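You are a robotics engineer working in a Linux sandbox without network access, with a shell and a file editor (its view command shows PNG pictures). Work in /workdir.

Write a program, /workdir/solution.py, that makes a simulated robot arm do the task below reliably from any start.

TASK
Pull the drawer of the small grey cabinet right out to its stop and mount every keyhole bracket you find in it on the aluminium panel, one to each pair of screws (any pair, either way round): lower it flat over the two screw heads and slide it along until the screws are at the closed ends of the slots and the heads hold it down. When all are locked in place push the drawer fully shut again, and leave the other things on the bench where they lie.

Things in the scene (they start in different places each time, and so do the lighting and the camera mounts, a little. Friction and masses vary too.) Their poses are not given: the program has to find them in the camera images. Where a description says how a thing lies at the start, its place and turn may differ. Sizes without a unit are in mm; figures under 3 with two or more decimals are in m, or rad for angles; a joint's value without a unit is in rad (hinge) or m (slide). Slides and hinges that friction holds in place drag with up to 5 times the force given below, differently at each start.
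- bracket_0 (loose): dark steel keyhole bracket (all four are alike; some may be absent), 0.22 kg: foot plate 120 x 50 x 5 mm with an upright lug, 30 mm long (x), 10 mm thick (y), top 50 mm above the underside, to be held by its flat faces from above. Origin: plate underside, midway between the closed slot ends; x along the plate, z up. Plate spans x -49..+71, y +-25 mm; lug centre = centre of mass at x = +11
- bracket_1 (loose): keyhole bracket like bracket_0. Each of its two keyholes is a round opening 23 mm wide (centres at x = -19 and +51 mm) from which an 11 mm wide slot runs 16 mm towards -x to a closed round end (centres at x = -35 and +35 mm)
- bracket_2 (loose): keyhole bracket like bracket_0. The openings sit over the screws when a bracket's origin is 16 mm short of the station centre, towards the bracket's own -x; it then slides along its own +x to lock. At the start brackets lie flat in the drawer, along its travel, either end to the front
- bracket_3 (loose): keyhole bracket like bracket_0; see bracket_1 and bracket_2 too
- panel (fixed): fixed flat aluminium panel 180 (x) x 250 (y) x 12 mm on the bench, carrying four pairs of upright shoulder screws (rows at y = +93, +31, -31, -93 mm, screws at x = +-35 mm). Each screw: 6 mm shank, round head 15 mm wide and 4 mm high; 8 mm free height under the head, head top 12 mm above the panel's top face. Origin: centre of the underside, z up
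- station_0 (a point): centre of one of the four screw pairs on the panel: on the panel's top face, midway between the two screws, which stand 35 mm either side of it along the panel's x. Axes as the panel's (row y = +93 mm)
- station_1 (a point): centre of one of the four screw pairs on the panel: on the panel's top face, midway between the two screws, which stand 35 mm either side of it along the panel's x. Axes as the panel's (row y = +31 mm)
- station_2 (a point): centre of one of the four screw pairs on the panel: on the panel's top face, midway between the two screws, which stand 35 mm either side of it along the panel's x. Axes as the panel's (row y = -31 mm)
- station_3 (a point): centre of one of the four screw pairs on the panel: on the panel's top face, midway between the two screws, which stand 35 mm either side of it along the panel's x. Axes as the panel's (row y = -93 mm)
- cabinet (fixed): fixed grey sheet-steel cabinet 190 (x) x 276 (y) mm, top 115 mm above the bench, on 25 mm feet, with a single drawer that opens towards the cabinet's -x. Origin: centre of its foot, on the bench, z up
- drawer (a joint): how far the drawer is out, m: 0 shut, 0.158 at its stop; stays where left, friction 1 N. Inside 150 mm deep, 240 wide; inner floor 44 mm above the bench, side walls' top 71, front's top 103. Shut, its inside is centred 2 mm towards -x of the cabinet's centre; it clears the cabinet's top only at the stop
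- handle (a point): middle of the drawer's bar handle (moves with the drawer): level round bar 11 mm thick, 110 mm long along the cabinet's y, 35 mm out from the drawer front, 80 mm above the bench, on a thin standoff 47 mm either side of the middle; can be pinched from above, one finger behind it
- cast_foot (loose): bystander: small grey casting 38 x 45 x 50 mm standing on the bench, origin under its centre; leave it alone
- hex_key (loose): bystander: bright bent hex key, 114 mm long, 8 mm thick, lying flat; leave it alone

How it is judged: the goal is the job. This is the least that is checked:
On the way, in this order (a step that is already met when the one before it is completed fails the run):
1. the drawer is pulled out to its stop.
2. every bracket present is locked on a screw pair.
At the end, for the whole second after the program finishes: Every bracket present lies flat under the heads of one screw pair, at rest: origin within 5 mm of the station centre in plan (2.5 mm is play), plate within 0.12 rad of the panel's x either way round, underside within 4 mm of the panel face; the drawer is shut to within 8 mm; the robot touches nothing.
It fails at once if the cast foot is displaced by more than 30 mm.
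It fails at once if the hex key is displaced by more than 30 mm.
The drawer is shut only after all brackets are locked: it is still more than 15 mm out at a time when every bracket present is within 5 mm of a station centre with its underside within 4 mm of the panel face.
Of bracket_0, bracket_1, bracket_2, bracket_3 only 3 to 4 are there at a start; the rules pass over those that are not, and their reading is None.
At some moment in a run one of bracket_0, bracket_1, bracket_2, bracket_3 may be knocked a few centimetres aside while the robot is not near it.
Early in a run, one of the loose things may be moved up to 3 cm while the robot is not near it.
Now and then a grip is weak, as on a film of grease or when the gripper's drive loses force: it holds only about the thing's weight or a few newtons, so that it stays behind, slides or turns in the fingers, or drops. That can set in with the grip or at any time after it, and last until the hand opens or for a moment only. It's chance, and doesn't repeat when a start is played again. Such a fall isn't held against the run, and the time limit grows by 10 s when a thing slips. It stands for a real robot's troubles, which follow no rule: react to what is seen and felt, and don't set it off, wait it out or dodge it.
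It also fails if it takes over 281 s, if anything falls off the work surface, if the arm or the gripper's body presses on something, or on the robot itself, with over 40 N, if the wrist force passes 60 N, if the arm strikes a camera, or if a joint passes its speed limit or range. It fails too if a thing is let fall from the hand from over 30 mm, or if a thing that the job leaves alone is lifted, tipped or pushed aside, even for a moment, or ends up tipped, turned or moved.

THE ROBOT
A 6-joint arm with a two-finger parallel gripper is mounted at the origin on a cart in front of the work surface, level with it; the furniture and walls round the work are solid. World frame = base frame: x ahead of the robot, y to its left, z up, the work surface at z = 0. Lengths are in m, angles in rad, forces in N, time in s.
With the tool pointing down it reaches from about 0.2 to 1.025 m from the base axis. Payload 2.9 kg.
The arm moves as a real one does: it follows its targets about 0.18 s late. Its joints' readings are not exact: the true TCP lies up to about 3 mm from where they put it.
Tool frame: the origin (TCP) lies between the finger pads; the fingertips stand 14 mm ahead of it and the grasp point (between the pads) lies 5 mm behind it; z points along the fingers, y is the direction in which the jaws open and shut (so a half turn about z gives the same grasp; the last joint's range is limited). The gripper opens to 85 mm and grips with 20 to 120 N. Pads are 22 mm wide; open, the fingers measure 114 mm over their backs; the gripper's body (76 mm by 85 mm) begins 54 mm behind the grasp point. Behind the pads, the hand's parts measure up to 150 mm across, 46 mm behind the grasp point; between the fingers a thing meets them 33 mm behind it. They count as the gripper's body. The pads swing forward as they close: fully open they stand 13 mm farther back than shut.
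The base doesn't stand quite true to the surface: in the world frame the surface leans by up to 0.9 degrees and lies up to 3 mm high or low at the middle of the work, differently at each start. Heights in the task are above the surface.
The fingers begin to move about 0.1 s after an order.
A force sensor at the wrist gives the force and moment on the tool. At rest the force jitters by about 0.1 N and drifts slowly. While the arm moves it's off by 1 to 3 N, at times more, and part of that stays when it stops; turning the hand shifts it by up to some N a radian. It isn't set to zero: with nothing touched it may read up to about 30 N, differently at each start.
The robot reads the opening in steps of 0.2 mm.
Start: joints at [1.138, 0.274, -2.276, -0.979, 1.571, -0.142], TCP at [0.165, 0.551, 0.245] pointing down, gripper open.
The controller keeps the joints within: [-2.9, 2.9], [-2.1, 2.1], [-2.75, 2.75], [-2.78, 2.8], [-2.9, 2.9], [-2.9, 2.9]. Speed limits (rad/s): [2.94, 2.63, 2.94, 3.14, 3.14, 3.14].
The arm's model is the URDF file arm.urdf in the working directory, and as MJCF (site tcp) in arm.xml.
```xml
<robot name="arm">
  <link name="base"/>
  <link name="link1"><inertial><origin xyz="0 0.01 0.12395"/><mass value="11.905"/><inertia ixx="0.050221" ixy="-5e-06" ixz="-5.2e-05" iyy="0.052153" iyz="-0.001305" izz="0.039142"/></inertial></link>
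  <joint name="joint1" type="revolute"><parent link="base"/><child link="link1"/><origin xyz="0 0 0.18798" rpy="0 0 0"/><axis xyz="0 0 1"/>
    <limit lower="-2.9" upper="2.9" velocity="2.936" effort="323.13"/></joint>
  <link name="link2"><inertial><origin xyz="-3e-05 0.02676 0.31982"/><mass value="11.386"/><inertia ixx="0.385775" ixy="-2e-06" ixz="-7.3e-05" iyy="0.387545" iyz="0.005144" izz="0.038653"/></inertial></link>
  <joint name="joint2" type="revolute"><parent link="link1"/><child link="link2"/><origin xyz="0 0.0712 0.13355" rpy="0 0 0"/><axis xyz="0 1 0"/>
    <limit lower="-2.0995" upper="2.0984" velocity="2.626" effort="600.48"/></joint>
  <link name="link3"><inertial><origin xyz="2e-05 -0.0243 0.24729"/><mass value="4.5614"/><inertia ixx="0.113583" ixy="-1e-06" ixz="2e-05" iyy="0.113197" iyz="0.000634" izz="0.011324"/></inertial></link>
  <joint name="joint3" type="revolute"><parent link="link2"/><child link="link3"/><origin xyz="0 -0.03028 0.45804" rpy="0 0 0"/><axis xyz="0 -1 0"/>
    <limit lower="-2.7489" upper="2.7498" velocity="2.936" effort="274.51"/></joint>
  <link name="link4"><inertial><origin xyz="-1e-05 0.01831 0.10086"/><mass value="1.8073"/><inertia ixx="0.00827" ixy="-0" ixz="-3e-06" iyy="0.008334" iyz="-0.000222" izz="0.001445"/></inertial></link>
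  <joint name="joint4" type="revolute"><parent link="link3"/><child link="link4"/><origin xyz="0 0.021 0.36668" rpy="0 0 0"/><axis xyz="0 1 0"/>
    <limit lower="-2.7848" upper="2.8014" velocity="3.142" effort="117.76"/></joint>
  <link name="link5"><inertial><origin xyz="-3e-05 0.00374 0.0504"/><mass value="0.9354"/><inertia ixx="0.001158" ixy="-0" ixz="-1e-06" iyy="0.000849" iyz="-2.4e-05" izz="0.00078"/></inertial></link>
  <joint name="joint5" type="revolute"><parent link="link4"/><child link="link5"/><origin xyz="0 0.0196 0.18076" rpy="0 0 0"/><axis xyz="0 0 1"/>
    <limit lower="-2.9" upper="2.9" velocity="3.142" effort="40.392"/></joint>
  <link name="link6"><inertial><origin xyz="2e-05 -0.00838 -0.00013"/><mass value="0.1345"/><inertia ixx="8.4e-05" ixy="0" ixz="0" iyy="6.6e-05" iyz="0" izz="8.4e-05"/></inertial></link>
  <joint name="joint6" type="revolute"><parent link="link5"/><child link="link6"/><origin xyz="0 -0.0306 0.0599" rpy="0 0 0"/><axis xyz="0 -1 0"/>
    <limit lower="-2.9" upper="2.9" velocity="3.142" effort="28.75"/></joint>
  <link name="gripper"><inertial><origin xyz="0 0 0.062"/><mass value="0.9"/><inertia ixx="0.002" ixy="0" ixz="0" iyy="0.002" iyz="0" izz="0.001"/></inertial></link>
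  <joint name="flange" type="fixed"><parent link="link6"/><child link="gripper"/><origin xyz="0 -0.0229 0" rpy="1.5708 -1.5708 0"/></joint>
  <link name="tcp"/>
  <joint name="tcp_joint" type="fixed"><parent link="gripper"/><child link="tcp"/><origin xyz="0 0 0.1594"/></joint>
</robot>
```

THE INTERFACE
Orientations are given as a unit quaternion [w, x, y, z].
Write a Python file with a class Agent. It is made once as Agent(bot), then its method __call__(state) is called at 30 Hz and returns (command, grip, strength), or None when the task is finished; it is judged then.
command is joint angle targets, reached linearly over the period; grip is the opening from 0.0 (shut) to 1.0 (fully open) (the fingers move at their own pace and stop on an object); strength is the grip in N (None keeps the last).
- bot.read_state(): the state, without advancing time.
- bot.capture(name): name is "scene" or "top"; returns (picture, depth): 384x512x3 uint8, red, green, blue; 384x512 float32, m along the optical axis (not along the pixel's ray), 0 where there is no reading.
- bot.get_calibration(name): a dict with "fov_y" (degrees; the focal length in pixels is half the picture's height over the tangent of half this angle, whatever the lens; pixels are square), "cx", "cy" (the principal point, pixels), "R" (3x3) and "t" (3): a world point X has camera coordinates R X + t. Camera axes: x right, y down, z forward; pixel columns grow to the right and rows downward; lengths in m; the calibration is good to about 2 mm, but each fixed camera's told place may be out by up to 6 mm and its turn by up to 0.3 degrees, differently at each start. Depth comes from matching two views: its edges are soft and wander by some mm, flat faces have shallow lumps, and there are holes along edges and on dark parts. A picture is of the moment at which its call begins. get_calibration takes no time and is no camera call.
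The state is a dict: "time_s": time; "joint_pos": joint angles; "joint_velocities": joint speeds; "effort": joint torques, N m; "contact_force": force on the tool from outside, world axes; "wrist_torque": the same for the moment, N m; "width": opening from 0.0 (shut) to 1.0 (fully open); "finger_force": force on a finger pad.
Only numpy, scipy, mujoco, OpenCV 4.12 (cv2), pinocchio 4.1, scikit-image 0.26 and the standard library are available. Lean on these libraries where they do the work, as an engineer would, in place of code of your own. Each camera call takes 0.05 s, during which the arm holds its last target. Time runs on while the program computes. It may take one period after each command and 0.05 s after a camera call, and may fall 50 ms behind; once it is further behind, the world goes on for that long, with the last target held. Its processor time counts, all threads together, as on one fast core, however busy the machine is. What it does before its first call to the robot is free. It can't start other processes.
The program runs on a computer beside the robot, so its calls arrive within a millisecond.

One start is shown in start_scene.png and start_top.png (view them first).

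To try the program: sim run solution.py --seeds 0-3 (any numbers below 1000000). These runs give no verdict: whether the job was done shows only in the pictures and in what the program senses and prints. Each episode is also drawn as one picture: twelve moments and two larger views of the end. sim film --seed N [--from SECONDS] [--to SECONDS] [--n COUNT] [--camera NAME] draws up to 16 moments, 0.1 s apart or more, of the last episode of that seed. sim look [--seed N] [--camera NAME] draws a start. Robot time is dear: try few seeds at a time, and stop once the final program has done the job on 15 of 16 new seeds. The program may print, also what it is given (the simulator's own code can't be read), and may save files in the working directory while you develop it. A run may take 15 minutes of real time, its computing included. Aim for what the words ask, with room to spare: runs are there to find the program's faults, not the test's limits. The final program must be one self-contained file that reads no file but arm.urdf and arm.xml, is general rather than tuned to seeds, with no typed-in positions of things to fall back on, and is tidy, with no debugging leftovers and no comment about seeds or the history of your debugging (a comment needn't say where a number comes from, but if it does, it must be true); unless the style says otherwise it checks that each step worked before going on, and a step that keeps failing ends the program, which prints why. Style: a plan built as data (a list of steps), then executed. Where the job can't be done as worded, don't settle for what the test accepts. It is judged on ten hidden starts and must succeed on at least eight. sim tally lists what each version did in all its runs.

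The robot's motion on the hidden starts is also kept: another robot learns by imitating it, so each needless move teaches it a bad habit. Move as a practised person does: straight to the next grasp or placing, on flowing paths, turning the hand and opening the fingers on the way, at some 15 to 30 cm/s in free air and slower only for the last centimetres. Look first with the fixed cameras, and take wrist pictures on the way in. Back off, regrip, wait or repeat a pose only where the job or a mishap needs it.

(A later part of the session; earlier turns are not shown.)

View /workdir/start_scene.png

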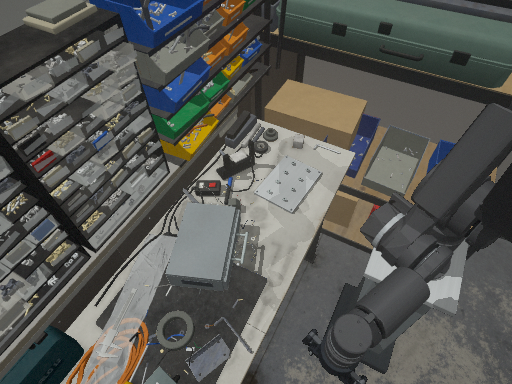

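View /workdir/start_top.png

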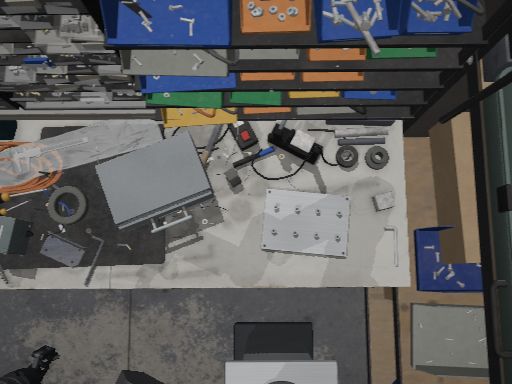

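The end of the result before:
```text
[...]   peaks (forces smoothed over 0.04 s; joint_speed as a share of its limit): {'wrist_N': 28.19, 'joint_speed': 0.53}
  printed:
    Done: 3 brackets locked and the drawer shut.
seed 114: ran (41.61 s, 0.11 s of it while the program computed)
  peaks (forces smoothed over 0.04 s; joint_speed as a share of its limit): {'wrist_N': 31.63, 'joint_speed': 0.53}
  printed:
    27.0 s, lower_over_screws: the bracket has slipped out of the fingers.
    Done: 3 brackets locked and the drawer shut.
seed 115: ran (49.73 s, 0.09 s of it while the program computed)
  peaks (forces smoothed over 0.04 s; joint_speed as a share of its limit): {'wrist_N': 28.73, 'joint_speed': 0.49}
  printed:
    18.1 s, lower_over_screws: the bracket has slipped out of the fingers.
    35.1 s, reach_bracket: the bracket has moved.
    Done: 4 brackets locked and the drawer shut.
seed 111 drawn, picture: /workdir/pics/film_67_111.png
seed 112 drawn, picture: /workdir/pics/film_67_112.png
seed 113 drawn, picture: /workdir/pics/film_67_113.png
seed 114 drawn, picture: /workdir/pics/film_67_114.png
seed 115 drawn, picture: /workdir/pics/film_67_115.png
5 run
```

```bash
cd /workdir && cmp solution.py dev/final_c.py && echo same; sim tally | tail -3; ls -t pics | head -5
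```

```text
same
version 20, dbg.py: 2 runs, on seeds 100,102; peak wrist force 24 N, highest fall 0 mm, largest shift of a thing to be left alone 0 mm
version 21, solution.py: 8 runs, on seeds 104-111; peak wrist force 34 N, highest fall 30 mm, largest shift of a thing to be left alone 0 mm
version 22, solution.py as it stands: 5 runs, on seeds 111-115; peak wrist force 32 N, highest fall 0 mm, largest shift of a thing to be left alone 0 mm
film_67_115.png
film_67_114.png
film_67_113.png
film_67_112.png
film_67_111.png
```

```bash
cd /workdir && sim run solution.py --seeds 116-119
```

```text
seed 116: ran (37.58 s, 0.07 s of it while the program computed)
  peaks (forces smoothed over 0.04 s; joint_speed as a share of its limit): {'wrist_N': 23.49, 'joint_speed': 0.54}
  printed:
    Done: 3 brackets locked and the drawer shut.
seed 117: ran (47.33 s, 0.06 s of it while the program computed)
  peaks (forces smoothed over 0.04 s; joint_speed as a share of its limit): {'wrist_N': 29.17, 'joint_speed': 0.51}
  printed:
    Done: 4 brackets locked and the drawer shut.
seed 118: ran (42.4 s, 0.08 s of it while the program computed)
  peaks (forces smoothed over 0.04 s; joint_speed as a share of its limit): {'wrist_N': 30.39, 'joint_speed': 0.47}
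  printed:
    30.4 s, release_bracket: a mounted bracket is not at the ends of its slots.
    Done: 3 brackets locked and the drawer shut.
seed 119: ran (49.16 s, 0.06 s of it while the program computed)
  peaks (forces smoothed over 0.04 s; joint_speed as a share of its limit): {'wrist_N': 24.92, 'joint_speed': 0.47}
  printed:
    Done: 4 brackets locked and the drawer shut.
seed 116 drawn, picture: /workdir/pics/film_71_116.png
seed 117 drawn, picture: /workdir/pics/film_71_117.png
seed 118 drawn, picture: /workdir/pics/film_71_118.png
seed 119 drawn, picture: /workdir/pics/film_71_119.png
4 run
```

```bash
cd /workdir && sim run solution.py --seeds 120-123
```

```text
seed 120: ran (48.63 s, 0.07 s of it while the program computed)
  peaks (forces smoothed over 0.04 s; joint_speed as a share of its limit): {'wrist_N': 24.54, 'joint_speed': 0.49}
  printed:
    Done: 4 brackets locked and the drawer shut.
seed 121: ran (47.82 s, 0.05 s of it while the program computed)
  peaks (forces smoothed over 0.04 s; joint_speed as a share of its limit): {'wrist_N': 28.06, 'joint_speed': 0.52}
  printed:
    33.5 s, lower_over_screws: the bracket has slipped out of the fingers.
    Done: 4 brackets locked and the drawer shut.
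seed 122: ran (47.49 s, 0.09 s of it while the program computed)
  peaks (forces smoothed over 0.04 s; joint_speed as a share of its limit): {'wrist_N': 26.06, 'joint_speed': 0.47}
  printed:
    Done: 4 brackets locked and the drawer shut.
seed 123: ran (38.74 s, 0.07 s of it while the program computed)
  peaks (forces smoothed over 0.04 s; joint_speed as a share of its limit): {'wrist_N': 27.49, 'joint_speed': 0.51}
  printed:
    Done: 3 brackets locked and the drawer shut.
seed 120 drawn, picture: /workdir/pics/film_75_120.png
seed 121 drawn, picture: /workdir/pics/film_75_121.png
seed 122 drawn, picture: /workdir/pics/film_75_122.png
seed 123 drawn, picture: /workdir/pics/film_75_123.png
4 run
```

```bash
cd /workdir && sim run solution.py --seeds 124-127; sim tally | tail -1
```

```text
seed 124: ran (40.93 s, 0.09 s of it while the program computed)
  peaks (forces smoothed over 0.04 s; joint_speed as a share of its limit): {'wrist_N': 25.35, 'joint_speed': 0.48}
  printed:
    3.5 s, reach_handle: a finger came down on the handle or the drawer front.
    Done: 3 brackets locked and the drawer shut.
seed 125: ran (36.98 s, 0.08 s of it while the program computed)
  peaks (forces smoothed over 0.04 s; joint_speed as a share of its limit): {'wrist_N': 28.93, 'joint_speed': 0.47}
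  printed:
    Done: 3 brackets locked and the drawer shut.
seed 126: ran (50.01 s, 0.07 s of it while the program computed)
  peaks (forces smoothed over 0.04 s; joint_speed as a share of its limit): {'wrist_N': 23.72, 'joint_speed': 0.5}
  printed:
    Done: 4 brackets locked and the drawer shut.
seed 127: ran (54.33 s, 0.08 s of it while the program computed)
  peaks (forces smoothed over 0.04 s; joint_speed as a share of its limit): {'wrist_N': 23.15, 'joint_speed': 0.5}
  printed:
    34.8 s, lower_over_screws: the bracket has slipped out of the fingers.
    41.4 s, release_bracket: a mounted bracket is not at the ends of its slots.
    Done: 4 brackets locked and the drawer shut.
seed 124 drawn, picture: /workdir/pics/film_79_124.png
seed 125 drawn, picture: /workdir/pics/film_79_125.png
seed 126 drawn, picture: /workdir/pics/film_79_126.png
seed 127 drawn, picture: /workdir/pics/film_79_127.png
4 run
version 22, solution.py as it stands: 17 runs, on seeds 111-127; peak wrist force 32 N, highest fall 0 mm, largest shift of a thing to be left alone 0 mm
```

```bash
cd /workdir && python3 -c "
import cv2,numpy as np,glob,os
o=[]
for s in range(112,128):
    im=cv2.imread(max(glob.glob('pics/film_*_%d.png'%s),key=os.path.getmtime))
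    c=cv2.resize(im[800:1000,80:460],None,fx=2,fy=2,interpolation=cv2.INTER_CUBIC)
    cv2.putText(c,str(s),(5,25),0,.9,(0,255,255),2); o.append(c)
for n,k in (('a',0),('b',8)):
    cv2.imwrite('pics/%s.png'%n,np.vstack([np.hstack(o[i:i+2]) for i in range(k,k+8,2)]))"; grep -n -i -E "seed|debug|pickle|open\(" solution.py
```

View /workdir/pics/a.png

View /workdir/pics/b.png

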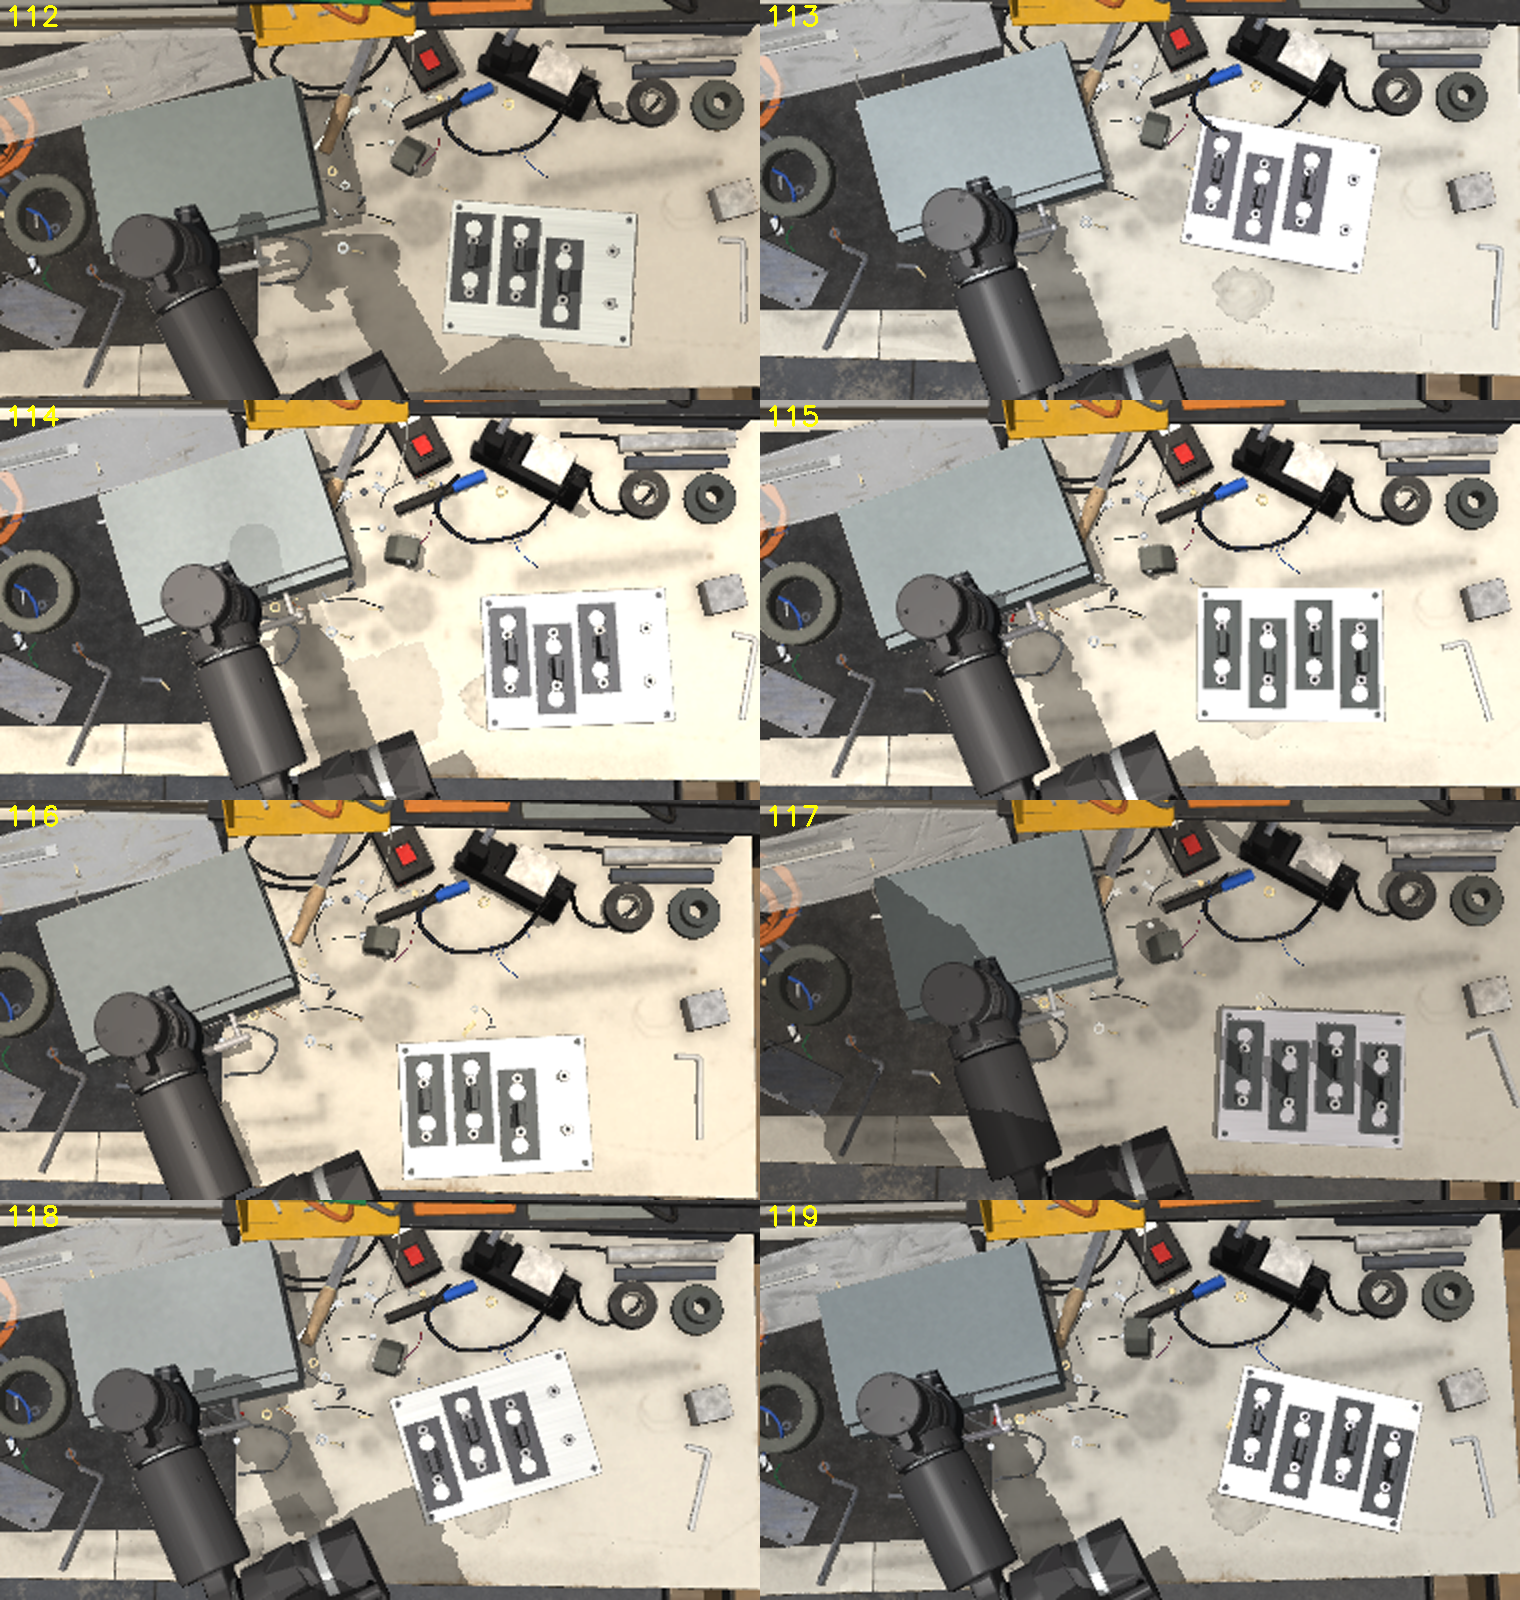

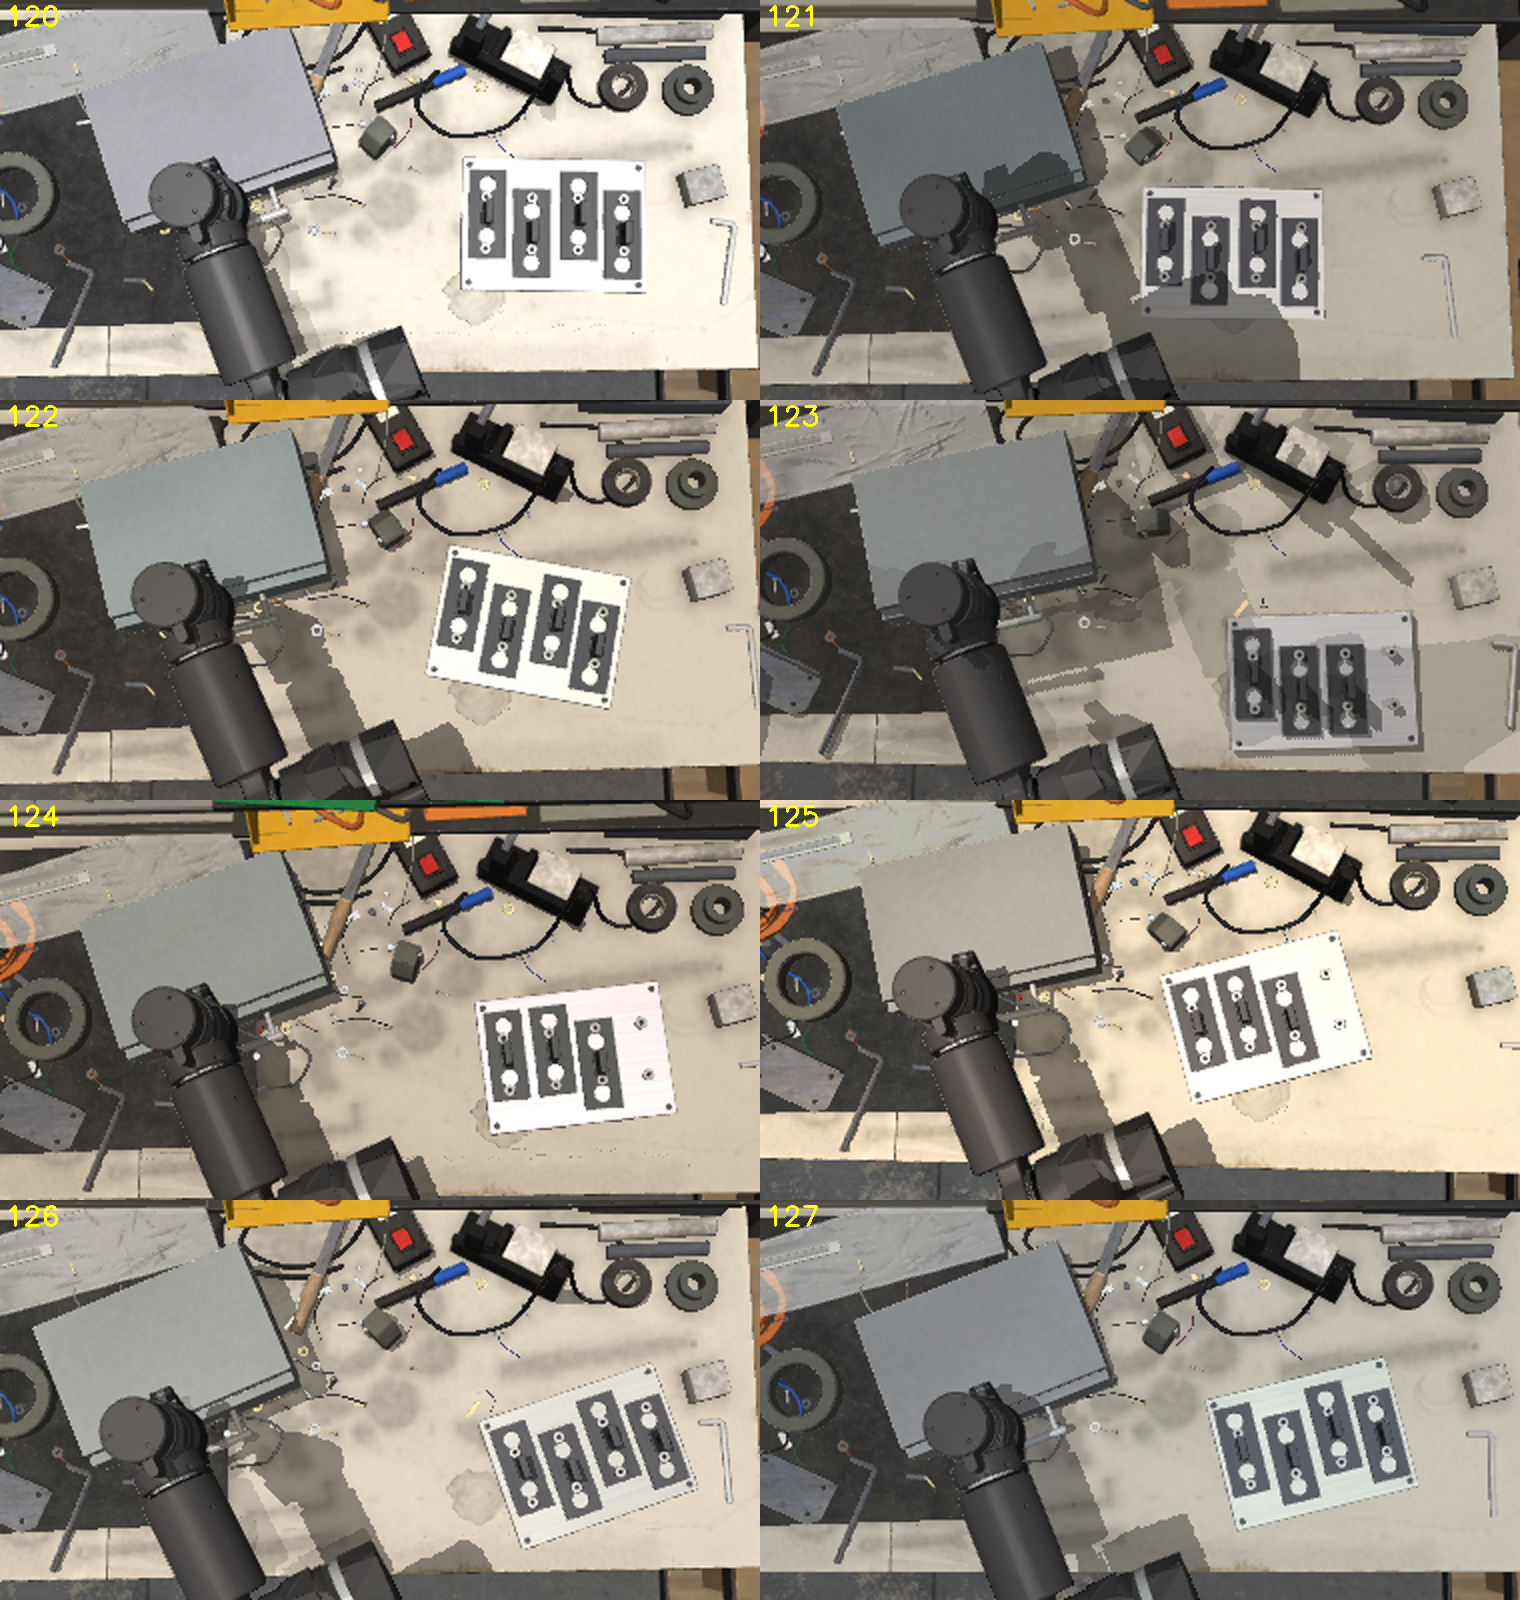

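```bash
cd /workdir && python3 -c "
import cv2,numpy as np,glob,os
o=[]
for s in (112,113,114,116,118,123,124,125):
    im=cv2.imread(max(glob.glob('pics/film_*_%d.png'%s),key=os.path.getmtime)); r,c=divmod(8,4)
    c=cv2.resize(im[r*225+105:r*225+195,c*300+85:c*300+180],None,fx=4,fy=4,interpolation=cv2.INTER_CUBIC)
    cv2.putText(c,str(s),(5,25),0,.9,(0,255,255),2); o.append(c)
cv2.imwrite('pics/a.png',np.vstack([np.hstack(o[:4]),np.hstack(o[4:])]))"; cmp solution.py dev/final_c.py && echo unchanged
```

View /workdir/pics/a.png

```text
unchanged
```

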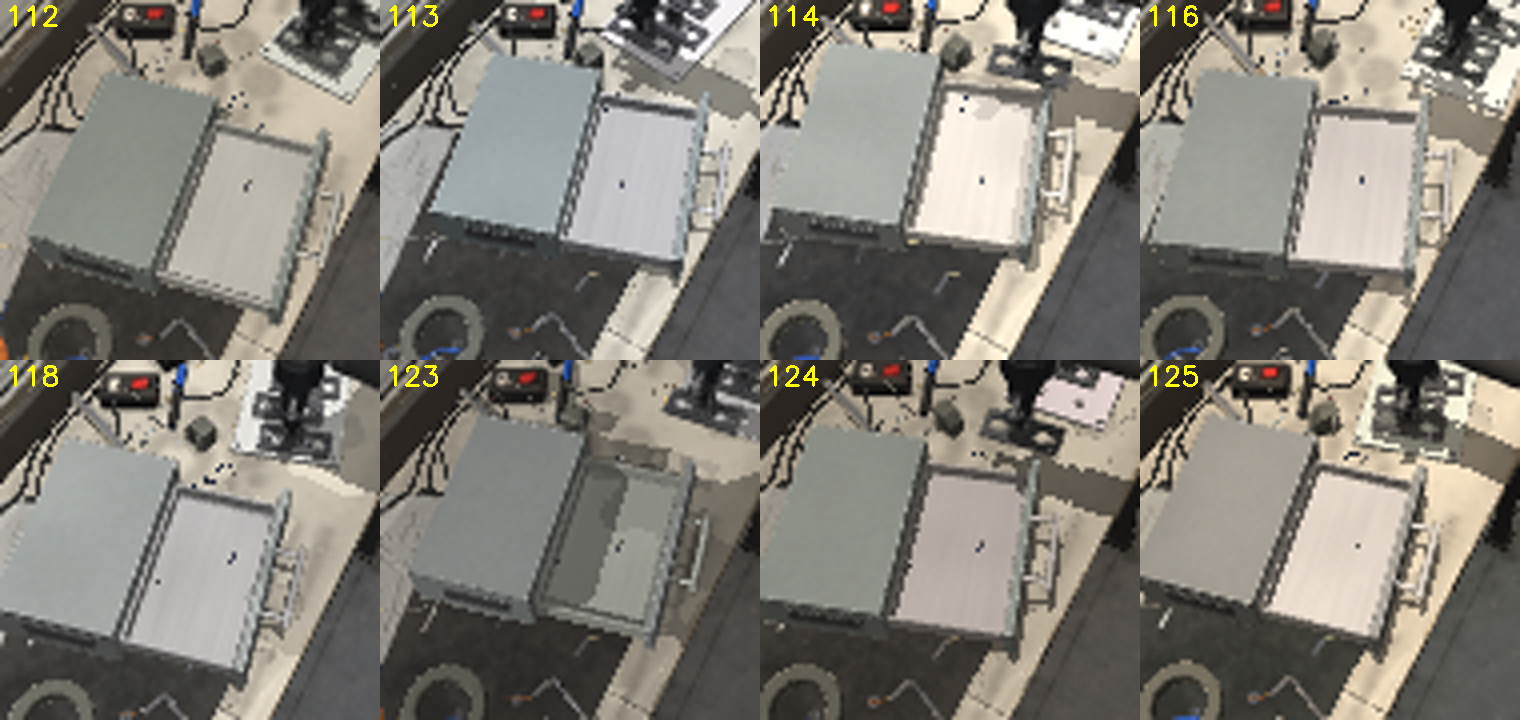

